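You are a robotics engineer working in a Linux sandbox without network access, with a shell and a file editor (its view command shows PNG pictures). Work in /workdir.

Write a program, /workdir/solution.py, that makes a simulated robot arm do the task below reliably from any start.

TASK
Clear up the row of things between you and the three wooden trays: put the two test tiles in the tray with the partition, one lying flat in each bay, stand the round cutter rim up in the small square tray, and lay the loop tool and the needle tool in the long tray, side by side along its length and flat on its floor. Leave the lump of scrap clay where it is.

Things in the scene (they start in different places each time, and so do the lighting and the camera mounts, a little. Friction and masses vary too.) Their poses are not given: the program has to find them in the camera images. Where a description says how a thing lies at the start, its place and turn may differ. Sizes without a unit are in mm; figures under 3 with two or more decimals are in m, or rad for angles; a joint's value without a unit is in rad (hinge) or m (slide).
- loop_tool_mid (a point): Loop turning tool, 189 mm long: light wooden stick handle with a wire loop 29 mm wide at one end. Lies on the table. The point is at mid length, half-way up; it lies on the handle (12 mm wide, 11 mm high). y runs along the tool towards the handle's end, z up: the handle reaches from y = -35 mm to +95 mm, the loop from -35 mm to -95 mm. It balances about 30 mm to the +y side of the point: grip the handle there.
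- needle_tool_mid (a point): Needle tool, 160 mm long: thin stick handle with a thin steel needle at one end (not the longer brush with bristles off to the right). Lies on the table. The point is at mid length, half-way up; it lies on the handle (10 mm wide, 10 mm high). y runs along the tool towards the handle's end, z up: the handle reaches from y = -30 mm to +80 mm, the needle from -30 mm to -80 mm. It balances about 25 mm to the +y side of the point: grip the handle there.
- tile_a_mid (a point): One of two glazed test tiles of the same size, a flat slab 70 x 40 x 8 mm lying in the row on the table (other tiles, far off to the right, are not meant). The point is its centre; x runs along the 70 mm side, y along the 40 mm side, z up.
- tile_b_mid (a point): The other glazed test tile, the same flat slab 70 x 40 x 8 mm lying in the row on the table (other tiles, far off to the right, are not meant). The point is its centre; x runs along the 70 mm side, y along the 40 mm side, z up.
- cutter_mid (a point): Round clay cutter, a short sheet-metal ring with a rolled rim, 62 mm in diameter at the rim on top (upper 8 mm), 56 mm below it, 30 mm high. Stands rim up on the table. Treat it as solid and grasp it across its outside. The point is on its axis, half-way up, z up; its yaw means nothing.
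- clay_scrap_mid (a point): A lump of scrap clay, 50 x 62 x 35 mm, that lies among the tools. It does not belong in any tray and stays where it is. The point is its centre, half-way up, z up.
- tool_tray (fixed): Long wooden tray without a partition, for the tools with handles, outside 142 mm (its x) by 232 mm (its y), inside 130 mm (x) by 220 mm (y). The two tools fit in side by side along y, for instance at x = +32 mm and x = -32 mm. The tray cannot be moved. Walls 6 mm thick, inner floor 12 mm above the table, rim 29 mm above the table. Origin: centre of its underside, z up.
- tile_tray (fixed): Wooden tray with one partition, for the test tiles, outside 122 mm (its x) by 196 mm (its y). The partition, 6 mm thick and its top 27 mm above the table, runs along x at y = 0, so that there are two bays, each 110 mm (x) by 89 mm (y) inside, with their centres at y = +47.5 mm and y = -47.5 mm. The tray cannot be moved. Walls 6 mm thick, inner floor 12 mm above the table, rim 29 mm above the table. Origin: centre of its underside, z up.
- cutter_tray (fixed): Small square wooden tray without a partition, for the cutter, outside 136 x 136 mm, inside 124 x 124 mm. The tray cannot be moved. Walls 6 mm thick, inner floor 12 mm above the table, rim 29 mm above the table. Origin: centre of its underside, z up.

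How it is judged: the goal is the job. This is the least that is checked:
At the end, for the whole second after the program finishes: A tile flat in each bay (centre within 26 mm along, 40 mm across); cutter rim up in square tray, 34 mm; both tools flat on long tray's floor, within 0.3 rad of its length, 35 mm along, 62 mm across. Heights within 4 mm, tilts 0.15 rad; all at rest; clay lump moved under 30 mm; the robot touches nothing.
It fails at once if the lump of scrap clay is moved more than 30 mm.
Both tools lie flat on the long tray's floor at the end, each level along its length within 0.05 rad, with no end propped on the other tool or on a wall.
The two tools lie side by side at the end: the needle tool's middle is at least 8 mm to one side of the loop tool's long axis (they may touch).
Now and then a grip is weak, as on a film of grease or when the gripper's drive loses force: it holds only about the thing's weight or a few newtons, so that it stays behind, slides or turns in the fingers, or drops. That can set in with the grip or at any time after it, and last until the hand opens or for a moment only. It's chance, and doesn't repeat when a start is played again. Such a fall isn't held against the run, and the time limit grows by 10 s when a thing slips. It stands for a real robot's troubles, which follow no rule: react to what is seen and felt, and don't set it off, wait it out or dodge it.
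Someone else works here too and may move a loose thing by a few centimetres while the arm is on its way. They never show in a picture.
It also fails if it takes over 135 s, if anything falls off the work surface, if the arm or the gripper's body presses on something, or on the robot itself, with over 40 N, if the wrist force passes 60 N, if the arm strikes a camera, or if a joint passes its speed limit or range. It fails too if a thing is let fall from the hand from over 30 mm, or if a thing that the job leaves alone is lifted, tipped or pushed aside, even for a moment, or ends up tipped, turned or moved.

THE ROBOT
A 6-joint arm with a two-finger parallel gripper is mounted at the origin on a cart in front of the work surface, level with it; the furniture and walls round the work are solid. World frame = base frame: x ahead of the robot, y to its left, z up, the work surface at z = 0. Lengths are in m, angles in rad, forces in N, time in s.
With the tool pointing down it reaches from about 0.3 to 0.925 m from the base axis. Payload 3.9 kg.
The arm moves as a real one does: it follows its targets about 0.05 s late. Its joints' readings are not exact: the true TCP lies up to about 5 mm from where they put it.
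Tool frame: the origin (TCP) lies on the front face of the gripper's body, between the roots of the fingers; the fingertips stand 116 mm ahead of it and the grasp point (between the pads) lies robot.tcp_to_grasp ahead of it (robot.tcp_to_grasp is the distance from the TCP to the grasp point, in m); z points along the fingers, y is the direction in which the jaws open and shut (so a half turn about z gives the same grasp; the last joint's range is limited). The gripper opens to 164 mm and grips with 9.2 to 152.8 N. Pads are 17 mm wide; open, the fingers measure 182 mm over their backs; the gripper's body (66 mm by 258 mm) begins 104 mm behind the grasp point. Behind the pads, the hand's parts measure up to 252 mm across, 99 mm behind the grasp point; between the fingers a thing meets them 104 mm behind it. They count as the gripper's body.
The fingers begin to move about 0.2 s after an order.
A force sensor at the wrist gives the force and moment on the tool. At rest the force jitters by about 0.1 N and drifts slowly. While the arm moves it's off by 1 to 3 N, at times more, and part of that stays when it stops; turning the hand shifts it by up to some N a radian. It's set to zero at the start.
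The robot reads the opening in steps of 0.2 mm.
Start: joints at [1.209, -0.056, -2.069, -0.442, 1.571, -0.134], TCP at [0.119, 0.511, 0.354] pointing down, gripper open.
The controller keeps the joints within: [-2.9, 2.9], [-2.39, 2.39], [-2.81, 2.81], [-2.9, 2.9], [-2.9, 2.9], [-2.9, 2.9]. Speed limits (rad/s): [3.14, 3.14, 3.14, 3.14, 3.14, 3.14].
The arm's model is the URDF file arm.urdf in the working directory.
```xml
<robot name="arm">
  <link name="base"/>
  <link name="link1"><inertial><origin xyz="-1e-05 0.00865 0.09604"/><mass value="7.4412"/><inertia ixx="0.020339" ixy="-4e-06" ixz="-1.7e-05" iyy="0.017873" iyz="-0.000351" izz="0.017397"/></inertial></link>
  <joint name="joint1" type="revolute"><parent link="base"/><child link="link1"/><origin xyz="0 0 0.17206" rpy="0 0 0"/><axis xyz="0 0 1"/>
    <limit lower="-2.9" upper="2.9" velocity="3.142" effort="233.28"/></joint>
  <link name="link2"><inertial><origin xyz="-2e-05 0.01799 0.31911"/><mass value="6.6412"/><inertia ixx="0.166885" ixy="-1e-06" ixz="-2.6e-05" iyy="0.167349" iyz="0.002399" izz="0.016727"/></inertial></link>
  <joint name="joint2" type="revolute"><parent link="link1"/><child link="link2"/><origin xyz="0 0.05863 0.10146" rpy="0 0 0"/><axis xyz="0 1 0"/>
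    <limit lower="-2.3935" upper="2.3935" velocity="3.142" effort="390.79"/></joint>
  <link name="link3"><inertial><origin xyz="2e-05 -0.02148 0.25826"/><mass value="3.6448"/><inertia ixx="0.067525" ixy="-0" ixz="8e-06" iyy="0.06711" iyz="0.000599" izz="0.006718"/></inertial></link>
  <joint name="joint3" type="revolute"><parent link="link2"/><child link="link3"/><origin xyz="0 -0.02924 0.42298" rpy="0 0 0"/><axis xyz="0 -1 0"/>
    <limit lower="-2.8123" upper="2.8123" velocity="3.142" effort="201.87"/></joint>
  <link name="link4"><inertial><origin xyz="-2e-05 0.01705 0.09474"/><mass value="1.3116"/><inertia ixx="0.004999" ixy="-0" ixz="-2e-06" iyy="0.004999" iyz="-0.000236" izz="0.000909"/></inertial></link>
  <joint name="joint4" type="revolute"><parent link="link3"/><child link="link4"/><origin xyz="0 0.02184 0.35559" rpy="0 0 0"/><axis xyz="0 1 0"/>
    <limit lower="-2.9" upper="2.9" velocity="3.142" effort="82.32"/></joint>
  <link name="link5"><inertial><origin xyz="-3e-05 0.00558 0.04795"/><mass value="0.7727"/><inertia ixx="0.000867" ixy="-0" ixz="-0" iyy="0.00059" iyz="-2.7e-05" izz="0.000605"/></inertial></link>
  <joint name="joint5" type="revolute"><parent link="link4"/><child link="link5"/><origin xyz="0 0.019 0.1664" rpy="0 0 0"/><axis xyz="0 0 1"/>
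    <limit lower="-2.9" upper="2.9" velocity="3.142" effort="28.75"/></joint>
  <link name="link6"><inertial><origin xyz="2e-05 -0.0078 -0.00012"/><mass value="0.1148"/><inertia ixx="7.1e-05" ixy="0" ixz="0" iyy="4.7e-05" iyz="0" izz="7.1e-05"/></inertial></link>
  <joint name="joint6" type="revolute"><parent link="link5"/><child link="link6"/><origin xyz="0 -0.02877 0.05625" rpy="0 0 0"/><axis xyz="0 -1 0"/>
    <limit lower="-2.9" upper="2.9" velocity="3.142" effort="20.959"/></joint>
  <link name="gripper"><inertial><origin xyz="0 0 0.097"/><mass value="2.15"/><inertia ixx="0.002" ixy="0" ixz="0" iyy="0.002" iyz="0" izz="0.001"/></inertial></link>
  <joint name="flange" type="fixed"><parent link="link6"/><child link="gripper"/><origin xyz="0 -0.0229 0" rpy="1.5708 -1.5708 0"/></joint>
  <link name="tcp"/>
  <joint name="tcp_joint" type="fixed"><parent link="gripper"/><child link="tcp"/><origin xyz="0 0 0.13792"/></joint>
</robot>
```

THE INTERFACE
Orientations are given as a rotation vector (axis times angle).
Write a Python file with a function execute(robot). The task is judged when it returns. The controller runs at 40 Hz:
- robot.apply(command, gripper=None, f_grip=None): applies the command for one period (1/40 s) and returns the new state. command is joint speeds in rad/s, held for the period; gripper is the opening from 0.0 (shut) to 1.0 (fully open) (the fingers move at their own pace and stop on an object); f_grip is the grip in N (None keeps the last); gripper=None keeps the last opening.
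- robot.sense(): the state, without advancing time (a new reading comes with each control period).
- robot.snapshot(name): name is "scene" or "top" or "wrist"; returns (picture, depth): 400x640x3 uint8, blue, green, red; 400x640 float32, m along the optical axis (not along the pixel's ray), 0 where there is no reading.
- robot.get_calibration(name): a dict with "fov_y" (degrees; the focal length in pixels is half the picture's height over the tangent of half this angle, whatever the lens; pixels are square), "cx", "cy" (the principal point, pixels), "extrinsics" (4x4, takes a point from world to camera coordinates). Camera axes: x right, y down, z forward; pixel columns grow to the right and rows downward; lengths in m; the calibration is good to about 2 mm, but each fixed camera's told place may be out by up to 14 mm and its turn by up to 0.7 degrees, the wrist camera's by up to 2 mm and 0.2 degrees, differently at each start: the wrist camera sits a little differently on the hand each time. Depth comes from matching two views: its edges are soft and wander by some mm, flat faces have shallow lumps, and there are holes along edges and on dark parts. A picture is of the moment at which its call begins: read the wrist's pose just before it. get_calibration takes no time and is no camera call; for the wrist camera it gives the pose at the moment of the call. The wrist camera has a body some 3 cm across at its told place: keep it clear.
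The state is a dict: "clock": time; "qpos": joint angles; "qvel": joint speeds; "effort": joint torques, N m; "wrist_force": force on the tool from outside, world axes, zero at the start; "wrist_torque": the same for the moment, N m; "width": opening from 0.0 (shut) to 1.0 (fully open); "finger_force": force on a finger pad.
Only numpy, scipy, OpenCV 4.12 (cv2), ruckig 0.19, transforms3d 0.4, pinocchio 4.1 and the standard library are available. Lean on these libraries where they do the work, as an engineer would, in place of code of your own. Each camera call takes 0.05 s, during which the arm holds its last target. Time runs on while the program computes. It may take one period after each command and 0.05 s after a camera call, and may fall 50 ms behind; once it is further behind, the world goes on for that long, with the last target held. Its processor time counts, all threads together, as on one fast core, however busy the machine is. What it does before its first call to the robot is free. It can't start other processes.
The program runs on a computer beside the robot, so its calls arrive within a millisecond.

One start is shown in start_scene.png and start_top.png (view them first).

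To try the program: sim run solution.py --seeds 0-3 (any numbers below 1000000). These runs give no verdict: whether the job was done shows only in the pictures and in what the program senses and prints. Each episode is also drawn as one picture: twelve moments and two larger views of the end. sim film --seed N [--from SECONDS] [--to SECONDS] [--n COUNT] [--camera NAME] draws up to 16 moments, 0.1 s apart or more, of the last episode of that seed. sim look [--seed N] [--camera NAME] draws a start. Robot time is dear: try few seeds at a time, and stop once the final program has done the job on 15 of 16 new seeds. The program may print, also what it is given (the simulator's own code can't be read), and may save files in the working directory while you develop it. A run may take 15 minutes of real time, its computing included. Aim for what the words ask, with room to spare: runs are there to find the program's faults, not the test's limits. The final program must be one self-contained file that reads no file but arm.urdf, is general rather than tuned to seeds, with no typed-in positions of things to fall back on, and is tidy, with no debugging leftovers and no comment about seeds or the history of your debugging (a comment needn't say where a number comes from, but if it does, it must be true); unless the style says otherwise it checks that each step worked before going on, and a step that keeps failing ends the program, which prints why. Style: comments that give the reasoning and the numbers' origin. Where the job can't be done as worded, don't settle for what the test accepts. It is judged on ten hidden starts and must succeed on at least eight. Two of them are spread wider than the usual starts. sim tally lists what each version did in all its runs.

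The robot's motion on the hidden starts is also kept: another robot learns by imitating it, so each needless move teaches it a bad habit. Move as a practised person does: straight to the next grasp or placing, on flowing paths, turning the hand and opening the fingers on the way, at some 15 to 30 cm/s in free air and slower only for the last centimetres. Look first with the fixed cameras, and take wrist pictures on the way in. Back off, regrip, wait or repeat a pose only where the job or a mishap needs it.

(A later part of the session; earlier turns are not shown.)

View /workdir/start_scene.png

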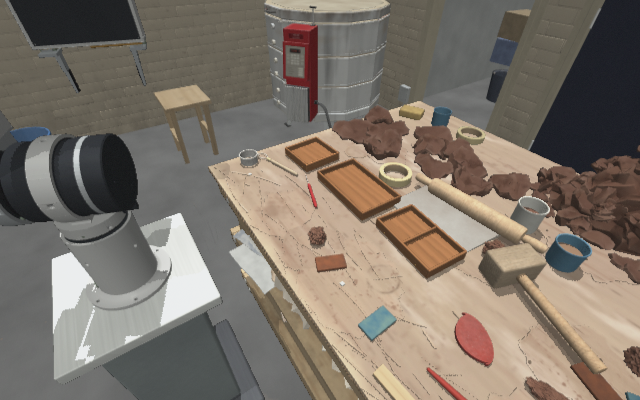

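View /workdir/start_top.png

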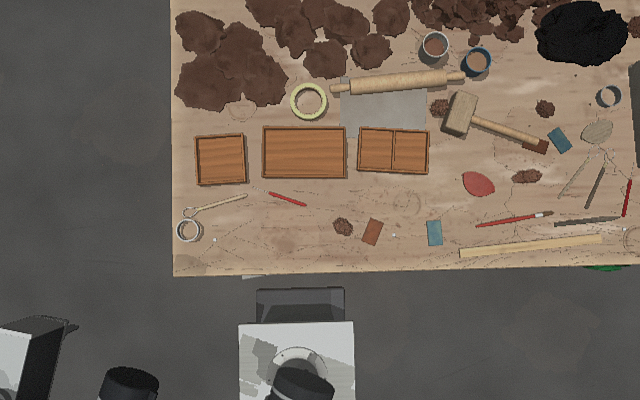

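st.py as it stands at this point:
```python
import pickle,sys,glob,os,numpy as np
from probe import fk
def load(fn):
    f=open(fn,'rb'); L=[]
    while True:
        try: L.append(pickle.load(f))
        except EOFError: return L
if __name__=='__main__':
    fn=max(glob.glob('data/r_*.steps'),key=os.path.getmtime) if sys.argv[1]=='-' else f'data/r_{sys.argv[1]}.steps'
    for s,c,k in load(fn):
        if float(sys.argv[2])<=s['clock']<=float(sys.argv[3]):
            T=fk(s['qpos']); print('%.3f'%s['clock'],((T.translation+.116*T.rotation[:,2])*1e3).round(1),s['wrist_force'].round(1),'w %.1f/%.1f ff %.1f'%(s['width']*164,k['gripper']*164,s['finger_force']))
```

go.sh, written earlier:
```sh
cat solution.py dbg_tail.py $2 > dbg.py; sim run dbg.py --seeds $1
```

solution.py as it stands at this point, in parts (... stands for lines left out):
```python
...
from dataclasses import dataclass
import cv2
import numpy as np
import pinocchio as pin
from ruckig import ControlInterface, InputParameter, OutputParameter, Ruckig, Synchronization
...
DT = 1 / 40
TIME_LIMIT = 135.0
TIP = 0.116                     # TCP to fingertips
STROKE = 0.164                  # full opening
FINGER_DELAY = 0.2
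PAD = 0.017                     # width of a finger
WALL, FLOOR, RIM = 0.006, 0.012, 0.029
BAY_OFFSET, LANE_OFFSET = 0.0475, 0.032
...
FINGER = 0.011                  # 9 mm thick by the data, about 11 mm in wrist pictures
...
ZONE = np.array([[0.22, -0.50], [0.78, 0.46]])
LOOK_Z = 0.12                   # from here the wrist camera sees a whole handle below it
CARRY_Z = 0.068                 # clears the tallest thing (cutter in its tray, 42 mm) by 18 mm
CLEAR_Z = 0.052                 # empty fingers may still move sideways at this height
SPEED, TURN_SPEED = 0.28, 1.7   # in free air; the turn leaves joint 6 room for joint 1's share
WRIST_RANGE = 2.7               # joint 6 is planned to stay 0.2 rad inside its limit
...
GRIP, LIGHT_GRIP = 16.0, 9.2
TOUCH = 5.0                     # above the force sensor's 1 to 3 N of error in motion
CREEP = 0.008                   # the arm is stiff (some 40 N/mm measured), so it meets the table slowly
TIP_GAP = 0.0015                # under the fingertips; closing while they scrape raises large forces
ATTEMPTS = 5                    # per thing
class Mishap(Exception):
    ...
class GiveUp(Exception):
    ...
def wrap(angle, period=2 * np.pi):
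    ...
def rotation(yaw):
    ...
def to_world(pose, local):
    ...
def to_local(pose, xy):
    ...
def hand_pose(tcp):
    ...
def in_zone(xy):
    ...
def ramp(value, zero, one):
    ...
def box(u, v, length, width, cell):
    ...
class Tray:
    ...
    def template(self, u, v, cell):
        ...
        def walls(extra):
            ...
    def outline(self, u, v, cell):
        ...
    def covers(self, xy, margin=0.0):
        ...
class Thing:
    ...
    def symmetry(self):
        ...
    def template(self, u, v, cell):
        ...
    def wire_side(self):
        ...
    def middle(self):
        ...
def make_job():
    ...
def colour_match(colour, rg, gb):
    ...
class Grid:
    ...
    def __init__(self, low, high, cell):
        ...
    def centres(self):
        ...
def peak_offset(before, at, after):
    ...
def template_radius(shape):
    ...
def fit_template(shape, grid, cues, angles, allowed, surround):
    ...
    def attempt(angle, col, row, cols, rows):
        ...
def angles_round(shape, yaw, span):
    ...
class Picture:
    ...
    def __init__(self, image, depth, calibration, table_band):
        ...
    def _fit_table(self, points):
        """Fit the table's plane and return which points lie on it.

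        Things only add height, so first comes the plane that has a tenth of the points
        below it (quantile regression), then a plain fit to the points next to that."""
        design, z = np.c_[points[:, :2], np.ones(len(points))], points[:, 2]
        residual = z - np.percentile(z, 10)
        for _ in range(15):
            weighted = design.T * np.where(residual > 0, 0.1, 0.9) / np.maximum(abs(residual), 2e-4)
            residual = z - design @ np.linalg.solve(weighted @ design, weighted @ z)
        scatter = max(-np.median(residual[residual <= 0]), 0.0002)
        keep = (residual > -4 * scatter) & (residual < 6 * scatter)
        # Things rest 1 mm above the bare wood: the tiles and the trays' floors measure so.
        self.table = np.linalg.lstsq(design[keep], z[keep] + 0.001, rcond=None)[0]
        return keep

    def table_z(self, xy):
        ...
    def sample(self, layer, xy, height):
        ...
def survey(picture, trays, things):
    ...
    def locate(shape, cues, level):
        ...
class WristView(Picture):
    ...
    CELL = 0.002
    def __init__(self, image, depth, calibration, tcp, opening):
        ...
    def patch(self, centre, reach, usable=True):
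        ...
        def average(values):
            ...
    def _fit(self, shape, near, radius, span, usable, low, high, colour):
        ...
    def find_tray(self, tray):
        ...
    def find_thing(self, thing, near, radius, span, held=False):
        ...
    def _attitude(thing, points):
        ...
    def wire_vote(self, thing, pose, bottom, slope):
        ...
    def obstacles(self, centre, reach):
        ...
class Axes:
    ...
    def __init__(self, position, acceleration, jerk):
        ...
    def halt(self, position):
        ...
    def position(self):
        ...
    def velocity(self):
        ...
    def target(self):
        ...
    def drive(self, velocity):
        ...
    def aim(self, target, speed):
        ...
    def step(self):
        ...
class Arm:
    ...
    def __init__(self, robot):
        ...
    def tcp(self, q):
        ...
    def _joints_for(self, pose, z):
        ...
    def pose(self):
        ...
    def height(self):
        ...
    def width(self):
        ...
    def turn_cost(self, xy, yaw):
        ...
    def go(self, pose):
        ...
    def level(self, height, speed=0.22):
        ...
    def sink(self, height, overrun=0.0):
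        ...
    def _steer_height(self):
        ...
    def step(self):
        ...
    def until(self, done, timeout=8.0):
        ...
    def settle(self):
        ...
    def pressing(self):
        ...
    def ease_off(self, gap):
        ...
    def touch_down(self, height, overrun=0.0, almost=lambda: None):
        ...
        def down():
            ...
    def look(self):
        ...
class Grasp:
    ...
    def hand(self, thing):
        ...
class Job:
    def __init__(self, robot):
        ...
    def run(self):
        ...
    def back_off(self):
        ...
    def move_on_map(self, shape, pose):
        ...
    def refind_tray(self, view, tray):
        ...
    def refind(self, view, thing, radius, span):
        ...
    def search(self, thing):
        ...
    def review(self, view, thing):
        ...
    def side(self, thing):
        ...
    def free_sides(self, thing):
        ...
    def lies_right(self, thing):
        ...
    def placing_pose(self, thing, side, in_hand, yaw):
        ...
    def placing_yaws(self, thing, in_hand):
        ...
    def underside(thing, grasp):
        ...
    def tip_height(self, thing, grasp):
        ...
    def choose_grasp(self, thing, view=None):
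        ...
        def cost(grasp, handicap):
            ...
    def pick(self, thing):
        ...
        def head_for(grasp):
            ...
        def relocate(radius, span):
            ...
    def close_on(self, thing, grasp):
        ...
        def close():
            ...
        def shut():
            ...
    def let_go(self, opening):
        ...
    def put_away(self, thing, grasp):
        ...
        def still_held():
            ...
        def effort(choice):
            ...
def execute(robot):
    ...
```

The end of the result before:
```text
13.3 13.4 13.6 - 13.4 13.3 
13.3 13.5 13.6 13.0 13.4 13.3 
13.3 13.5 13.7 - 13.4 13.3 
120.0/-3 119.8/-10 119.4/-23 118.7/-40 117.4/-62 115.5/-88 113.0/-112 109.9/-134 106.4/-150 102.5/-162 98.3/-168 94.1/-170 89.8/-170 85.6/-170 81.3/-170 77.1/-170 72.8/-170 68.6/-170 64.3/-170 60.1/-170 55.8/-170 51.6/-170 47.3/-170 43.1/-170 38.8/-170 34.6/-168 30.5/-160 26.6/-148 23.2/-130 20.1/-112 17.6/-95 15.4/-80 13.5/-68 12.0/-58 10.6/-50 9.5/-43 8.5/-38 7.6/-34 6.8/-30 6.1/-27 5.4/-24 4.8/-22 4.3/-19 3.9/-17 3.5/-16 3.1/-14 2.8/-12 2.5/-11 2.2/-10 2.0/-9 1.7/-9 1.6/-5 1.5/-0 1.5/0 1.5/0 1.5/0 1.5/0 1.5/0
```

```bash
cd /workdir; sed -i 's/z\[keep\] + 0.001,/z[keep] + 0.0013,/; s/Things rest 1 mm above the bare wood: the tiles and the trays. floors measure so./Things rest 1.3 mm above the bare wood: the tiles and the trays'"'"' floors measure so./' solution.py; bash go.sh 2; cat $(ls -t data/r_*.txt | head -1); python3 st.py - 2.5 4.6
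```

```text
seed 2: ran (31.91 s, 0.38 s of it while the program computed)
  peaks (forces smoothed over 0.04 s; joint_speed as a share of its limit): {'wrist_N': 8.28, 'joint_speed': 0.51}; upsets: ['tile_a was moved 19 mm at 2.0 s']
  printed:
    data/r_4108174579434
    All five things are in their trays.
seed 2 drawn, picture: /workdir/pics/film_20_2.png
1 run
  0.43 choose_grasp 5ms needle tool 0.000 3.14 0.01 0.009
  1.98 find_thing 15ms needle tool {} tip 126 [366.8 243.  -35.1] d[-9.7 -7.4  0. ] b -0.5 [0.001 0.   ]
  1.98 wire_vote 3ms -0.55 (had 0.00)
  2.01 choose_grasp 3ms needle tool 0.000 3.14 0.01 0.009
  2.33 find_thing 15ms needle tool {} tip 77 [363.8 245.8 -35.1] d[-3.   2.9  0. ] b -0.4 [0.006 0.   ]
  2.33 wire_vote 3ms -0.55 (had -0.55)
  3.36 touch_down 51ms h 2.5 touch 1.5 tz -3.7
  3.78 pick 234ms width 10.2 f 16.0
  5.16 find_tray 22ms long tray [598.9 178.3  -3.6] d[0.9 1.8 0. ]
  5.18 find_thing 10ms needle tool {'held': True} tip 71 [548.4 162.1 -95.3] d[-3.2 -3.4 -5.7] b 67.0 [-0.027  0.   ]
  5.18 wire_vote 2ms -0.55 (had -1.10)
  5.93 touch_down 37ms h 13.5 touch None tz -2.2
  6.61 find_thing 14ms needle tool {} tip 43 [567.5 156.1 -93.6] d[1.  0.7 0. ] b 11.7 [-0.004  0.   ]
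  6.61 wire_vote 2ms -0.55 (had -1.65)
  6.63 lies_right 1ms needle tool True [-30.    0.9]
  6.63 choose_grasp 2ms blue tile 0.000 0.00 0.04 0.009
  7.56 find_thing 9ms blue tile {} tip 120 [448.6  91.1  31.5] d[ 12.  -11.1   0. ] b -0.0 [0.001 0.01 ]
  7.58 choose_grasp 3ms blue tile 0.000 0.00 0.04 0.009
  7.91 find_thing 13ms blue tile {} tip 79 [449.1  91.4  31.5] d[0.5 0.3 0. ] b -0.0 [ 0.    -0.003]
  8.78 touch_down 37ms h 1.5 touch None tz -2.2
  9.08 pick 163ms width 39.6 f 16.0
 10.98 find_tray 21ms tile tray [ 617.  -283.7    1.4] d[-3.4 -2.7  0. ]
 11.01 find_thing 9ms blue tile {'held': True} tip 70 [ 613.4 -222.5    1.8] d[ 0.6 -0.7 -0.7] b 66.2 [0.002 0.003]
 11.78 touch_down 37ms h 13.5 touch None tz -2.3
 12.46 find_thing 16ms blue tile {} tip 43 [ 616.6 -237.5   -0. ] d[-0.1 -1.1 -1.4] b 12.1 [-0.003  0.002]
 12.48 lies_right 1ms blue tile True [ 0.8 46.2]
 12.48 choose_grasp 3ms cutter 0.000 0.02 0.062 0.009
 13.48 find_thing 4ms cutter {} tip 120 [ 431.6 -136.6    0. ] d[-5.1  3.1  0. ] b -3.6 [-0.038 -0.01 ]
 13.51 choose_grasp 3ms cutter 0.000 0.02 0.062 0.009
 13.83 find_thing 8ms cutter {} tip 79 [ 432.1 -137.3    0. ] d[ 0.5 -0.6  0. ] b -2.5 [-0.017  0.004]
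 14.63 touch_down 32ms h 10.0 touch None tz -2.1
 14.96 pick 148ms width 59.2 f 16.0
 16.33 find_tray 17ms square tray [627.5 -41.2 -85.2] d[0.  1.4 0.7]
 16.36 find_thing 4ms cutter {'held': True} tip 78 None
 17.13 touch_down 35ms h 22.0 touch None tz -2.3
 17.78 find_thing 6ms cutter {} tip 46 [628.9 -42.   -0. ] d[ 0.6 -0.5  0. ] b 8.7 [0.11  0.004]
 17.81 lies_right 1ms cutter True [0.8 1.4]
 17.81 choose_grasp 2ms loop tool 0.000 0.00 0.012 0.009
 18.76 find_thing 23ms loop tool {} tip 120 [455.4 -14.7  27.9] d[-0.9 -0.1  0. ] b -1.1 [0.007 0.   ]
 18.76 wire_vote 3ms -0.45 (had 0.00)
 18.78 choose_grasp 3ms loop tool 0.009 0.00 0.012 0.009
 19.11 find_thing 19ms loop tool {} tip 79 [455.  -14.   27.9] d[-0.4  0.7  0. ] b -0.8 [0.006 0.   ]
 19.11 wire_vote 2ms -0.45 (had -0.45)
 19.96 touch_down 37ms h 1.5 touch None tz -2.2
 20.26 pick 185ms width 10.7 f 16.0
 21.81 find_tray 17ms long tray [598.7 177.8  -2.9] d[-0.2 -0.5  0.7]
 21.83 find_thing 11ms loop tool {'held': True} tip 70 [621.6 187.7  82.8] d[-1.6  0.6 -0.7] b 64.8 [0.017 0.   ]
 21.83 wire_vote 2ms -0.09 (had -0.90)
 22.63 touch_down 37ms h 13.5 touch None tz -2.2
 23.31 find_thing 15ms loop tool {} tip 43 [634.3 198.7  88.6] d[1.8 1.  1.4] b 11.1 [0.006 0.   ]
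 23.31 wire_vote 3ms 0.01 (had -0.99)
 23.33 find_thing 11ms needle tool {} tip 43 None
 23.33 lies_right 0ms loop tool True [35.   1.6]
 23.33 choose_grasp 2ms brown tile 0.000 0.00 0.04 0.009
 26.01 find_thing 9ms brown tile {} tip 121 [ 466.6 -434.4  -14.3] d[-3.2 -0.  -0.7] b -0.2 [0.003 0.   ]
 26.03 choose_grasp 4ms brown tile 0.000 0.00 0.04 0.009
 26.36 find_thing 15ms brown tile {} tip 79 [ 467.1 -434.   -14.3] d[0.4 0.5 0. ] b -0.2 [-0.002  0.001]
 27.21 touch_down 38ms h 1.5 touch None tz -2.1
 27.51 pick 251ms width 39.6 f 16.0
 28.73 find_tray 16ms tile tray [ 617.  -282.     1.4] d[0.  1.7 0. ]
 28.76 find_thing 9ms brown tile {'held': True} tip 70 [ 608.  -338.6   -2.7] d[ 1.  -0.4 -2.9] b 66.4 [-0.002 -0.002]
 29.53 touch_down 41ms h 13.5 touch None tz -2.2
 30.21 find_thing 12ms brown tile {} tip 43 [ 618.8 -330.9    2.1] d[-0.1 -0.8  0.7] b 11.9 [ 0.002 -0.009]
 30.23 find_thing 12ms blue tile {} tip 43 [ 616.5 -236.5    1.4] d[-0.1  1.   1.4] b 12.0 [-0.001  0.002]
 30.23 lies_right 1ms blue tile True [ 0.7 45.5]
 30.23 lies_right 0ms brown tile True [  0.6 -48.9]
2.508 [368.2 244.1  51.2] [ 0.1 -1.4  0.6] w 27.9/28.0 ff 0.0
2.533 [367.7 243.9  48. ] [-0.2 -1.4  0.7] w 27.9/28.0 ff 0.0
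2.558 [367.3 243.9  44.6] [ 0.  -1.1  1.7] w 27.9/28.0 ff 0.0
2.583 [366.9 244.2  41. ] [-0.2 -0.2  1.3] w 27.9/28.0 ff 0.0
2.608 [366.6 244.7  37.2] [-0.2  0.4  0.9] w 27.9/28.0 ff 0.0
2.633 [366.2 245.2  33.1] [-0.  -0.5  0.9] w 27.9/28.0 ff 0.0
2.658 [365.8 245.6  28.9] [-1.4  1.  -0.4] w 27.9/28.0 ff 0.0
2.683 [365.5 245.9  24.7] [-1.2  0.5 -0.4] w 27.9/28.0 ff 0.0
2.708 [365.2 246.   20.5] [-0.3  1.2 -1.4] w 27.9/28.0 ff 0.0
2.733 [365.1 246.   16.7] [ 1.   1.1 -2.8] w 27.9/28.0 ff 0.0
2.758 [365.  245.9  13.1] [ 0.3  1.4 -3.2] w 27.9/28.0 ff 0.0
2.783 [364.8 245.8  10.2] [-0.   0.7 -3.3] w 27.9/28.0 ff 0.0
2.808 [364.8 245.8   7.8] [-0.7 -0.  -2.9] w 27.9/28.0 ff 0.0
2.833 [364.7 245.8   5.9] [-1.   0.6 -2.6] w 27.9/28.0 ff 0.0
2.858 [364.6 245.7   4.5] [-0.5  0.3 -1.9] w 27.9/28.0 ff 0.0
2.883 [364.7 245.8   3.6] [-0.6  0.5 -1.4] w 27.9/28.0 ff 0.0
2.908 [364.7 245.8   2.9] [-0.4  0.4 -1.2] w 27.9/28.0 ff 0.0
2.933 [364.8 245.8   2.4] [-0.1  0.4 -0.7] w 27.9/28.0 ff 0.0
2.958 [364.8 245.9   2. ] [-0.1 -0.1 -0.3] w 27.9/28.0 ff 0.0
2.983 [364.9 245.9   1.7] [ 0.1 -0.1 -0.3] w 27.9/28.0 ff 0.0
3.008 [364.9 245.9   1.4] [-0.  -0.2 -0.2] w 27.9/28.0 ff 0.0
3.033 [364.9 246.    1. ] [ 0.2 -0.3  0.1] w 27.9/28.0 ff 0.0
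3.058 [364.9 246.    0.8] [-0.3 -0.4  0.1] w 27.9/28.0 ff 0.0
3.083 [364.9 246.    0.4] [ 0.2 -0.3 -0. ] w 27.9/28.0 ff 0.0
3.108 [3.648e+02 2.460e+02 2.000e-01] [ 0.1 -0.2  0.1] w 27.9/28.0 ff 0.0
3.133 [ 3.648e+02  2.460e+02 -1.000e-01] [ 0.1 -0.2  0.2] w 27.9/28.0 ff 0.0
3.158 [ 3.647e+02  2.461e+02 -3.000e-01] [ 0.3 -0.2  0.4] w 27.9/28.0 ff 0.0
3.183 [364.7 246.1  -0.6] [ 0.3 -0.3  0.3] w 27.9/28.0 ff 0.0
3.208 [364.6 246.1  -0.8] [ 0.1 -0.5  0.1] w 27.9/28.0 ff 0.0
3.233 [364.6 246.1  -1. ] [ 0.2 -0.7  0.2] w 27.9/28.0 ff 0.0
3.258 [364.6 246.1  -1.2] [ 0.1 -0.4  0. ] w 27.9/28.0 ff 0.0
3.283 [364.5 246.1  -1.5] [ 0.3 -0.3  0.1] w 27.9/28.0 ff 0.0
3.308 [364.5 246.1  -1.7] [ 0.3 -0.6  0.5] w 27.9/28.0 ff 0.0
3.333 [364.5 246.1  -1.9] [ 0.4 -0.4  0.4] w 27.9/28.0 ff 0.0
3.358 [364.5 246.1  -2.1] [-0.8 -0.9  5.6] w 28.1/28.0 ff 3.1
3.383 [364.6 246.1  -2.2] [-5.6 -3.1 14.1] w 28.1/0.0 ff 7.6
3.408 [364.5 246.1  -2. ] [ 0.2 -0.3 -0.3] w 28.1/0.0 ff 0.0
3.433 [364.3 246.   -1.8] [ 0.  -0.2  0.5] w 28.1/0.0 ff 0.0
3.458 [364.2 246.   -1.6] [0.7 0.1 0.3] w 28.1/0.0 ff 0.0
3.483 [364.  245.9  -1.4] [-0.  -0.1  0.1] w 28.1/0.0 ff 0.0
3.508 [363.9 245.8  -1.1] [ 0.1 -0.5  0.6] w 28.1/0.0 ff 0.0
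3.533 [363.8 245.8  -0.9] [ 0.5 -0.4  0.6] w 27.9/0.0 ff 0.0
3.558 [363.8 245.8  -0.8] [ 0.2 -0.3  0.4] w 27.9/0.0 ff 0.0
3.583 [363.8 245.8  -0.8] [ 0.1 -0.4  0.4] w 26.9/0.0 ff 0.0
3.608 [363.8 245.8  -0.8] [ 0.1 -0.4  0.5] w 24.9/0.0 ff 0.0
3.633 [363.8 245.8  -0.7] [ 0.3 -0.2  0.4] w 21.9/0.0 ff 0.0
3.658 [363.8 245.8  -0.8] [ 0.2 -0.3  0.3] w 18.9/0.0 ff 0.0
3.683 [363.8 245.8  -0.7] [ 0.1 -0.5  0.5] w 15.4/0.0 ff 0.0
3.708 [363.8 245.8  -0.7] [ 0.2 -0.2  0.5] w 11.9/0.0 ff 0.0
3.733 [363.8 245.8  -0.7] [ 0.3 -0.3  0.5] w 10.2/0.0 ff 16.0
3.758 [363.8 245.8  -0.7] [ 0.1 -0.2  0.1] w 10.2/0.0 ff 16.0
3.783 [363.8 245.8  -0.7] [ 0.1 -0.2  0.2] w 10.2/0.0 ff 16.0
3.808 [363.8 245.8  -0.7] [ 0.2 -0.2  0.1] w 10.2/0.0 ff 16.0
3.833 [363.8 245.8  -0.7] [ 0.1 -0.2  0.1] w 10.2/0.0 ff 16.0
3.858 [363.8 245.8  -0.6] [ 0.3 -0.4 -0.1] w 10.2/0.0 ff 16.0
3.883 [363.8 245.8  -0.4] [ 0.1  0.1 -0.6] w 10.2/0.0 ff 16.0
3.908 [3.637e+02 2.458e+02 1.000e-01] [ 0.1  0.4 -1. ] w 10.2/0.0 ff 16.0
3.933 [363.7 245.7   0.9] [ 0.5  0.3 -1.7] w 10.2/0.0 ff 16.0
3.958 [363.6 245.7   2.3] [ 0.2  0.2 -2.5] w 10.2/0.0 ff 16.0
3.983 [363.6 245.7   4.2] [ 0.7  0.8 -3. ] w 10.2/0.0 ff 16.0
4.008 [363.5 245.7   6.8] [ 0.9  0.8 -3.4] w 10.2/0.0 ff 16.0
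4.033 [363.4 245.6  10. ] [ 1.4 -0.4 -3.4] w 10.2/0.0 ff 16.0
4.058 [363.4 245.6  13.8] [ 1.2  0.  -3.8] w 10.2/0.0 ff 16.0
4.083 [363.4 245.6  18.1] [ 0.3 -1.1 -2.3] w 10.2/0.0 ff 16.0
4.108 [363.5 245.7  22.8] [-0.6 -0.4 -1.2] w 10.2/0.0 ff 16.0
4.133 [363.6 245.7  27.8] [-0.8 -0.9 -1.1] w 10.2/0.0 ff 16.0
4.158 [363.7 245.8  33. ] [-2.2  0.2  0.1] w 10.2/0.0 ff 16.0
4.183 [363.9 245.8  38.1] [-3.2  1.2  0.7] w 10.2/0.0 ff 16.0
4.208 [364.2 245.6  43.2] [-1.8  1.8  0.8] w 10.2/0.0 ff 16.0
4.233 [364.9 245.1  47.9] [-1.8  1.7  1.2] w 10.2/0.0 ff 16.0
4.258 [366.  244.3  52.3] [-0.4  1.4  1.7] w 10.2/0.0 ff 16.0
4.283 [367.6 243.   56.2] [-1.2  2.3  2.1] w 10.2/0.0 ff 16.0
4.308 [369.8 241.3  59.5] [-1.9  0.9  2.2] w 10.2/0.0 ff 16.0
4.333 [372.5 239.3  62.1] [-1.1  0.8  1.7] w 10.2/0.0 ff 16.0
4.358 [375.7 237.1  64.1] [-3.7 -0.2  1.5] w 10.2/0.0 ff 16.0
4.383 [379.5 234.8  65.5] [-3.7  0.   1.4] w 10.2/0.0 ff 16.0
4.408 [383.8 232.4  66.4] [-4.1 -0.5  0.9] w 10.2/0.0 ff 16.0
4.433 [388.7 230.   67. ] [-2.5 -0.2  0.8] w 10.2/0.0 ff 16.0
4.458 [394.1 227.6  67.2] [-2.2  1.   1. ] w 10.2/0.0 ff 16.0
4.483 [399.8 225.2  67.2] [-2.7  1.   1.3] w 10.2/0.0 ff 16.0
4.508 [405.8 222.8  67.2] [-3.   0.5  1.7] w 10.2/0.0 ff 16.0
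4.533 [412.  220.4  67.1] [-2.4  0.   0.5] w 10.2/0.0 ff 16.0
4.558 [418.4 218.   67.1] [ 1.   0.5 -1.3] w 10.2/0.0 ff 16.0
4.583 [424.7 215.6  67. ] [-0.4 -0.1 -0.5] w 10.2/0.0 ff 16.0
```

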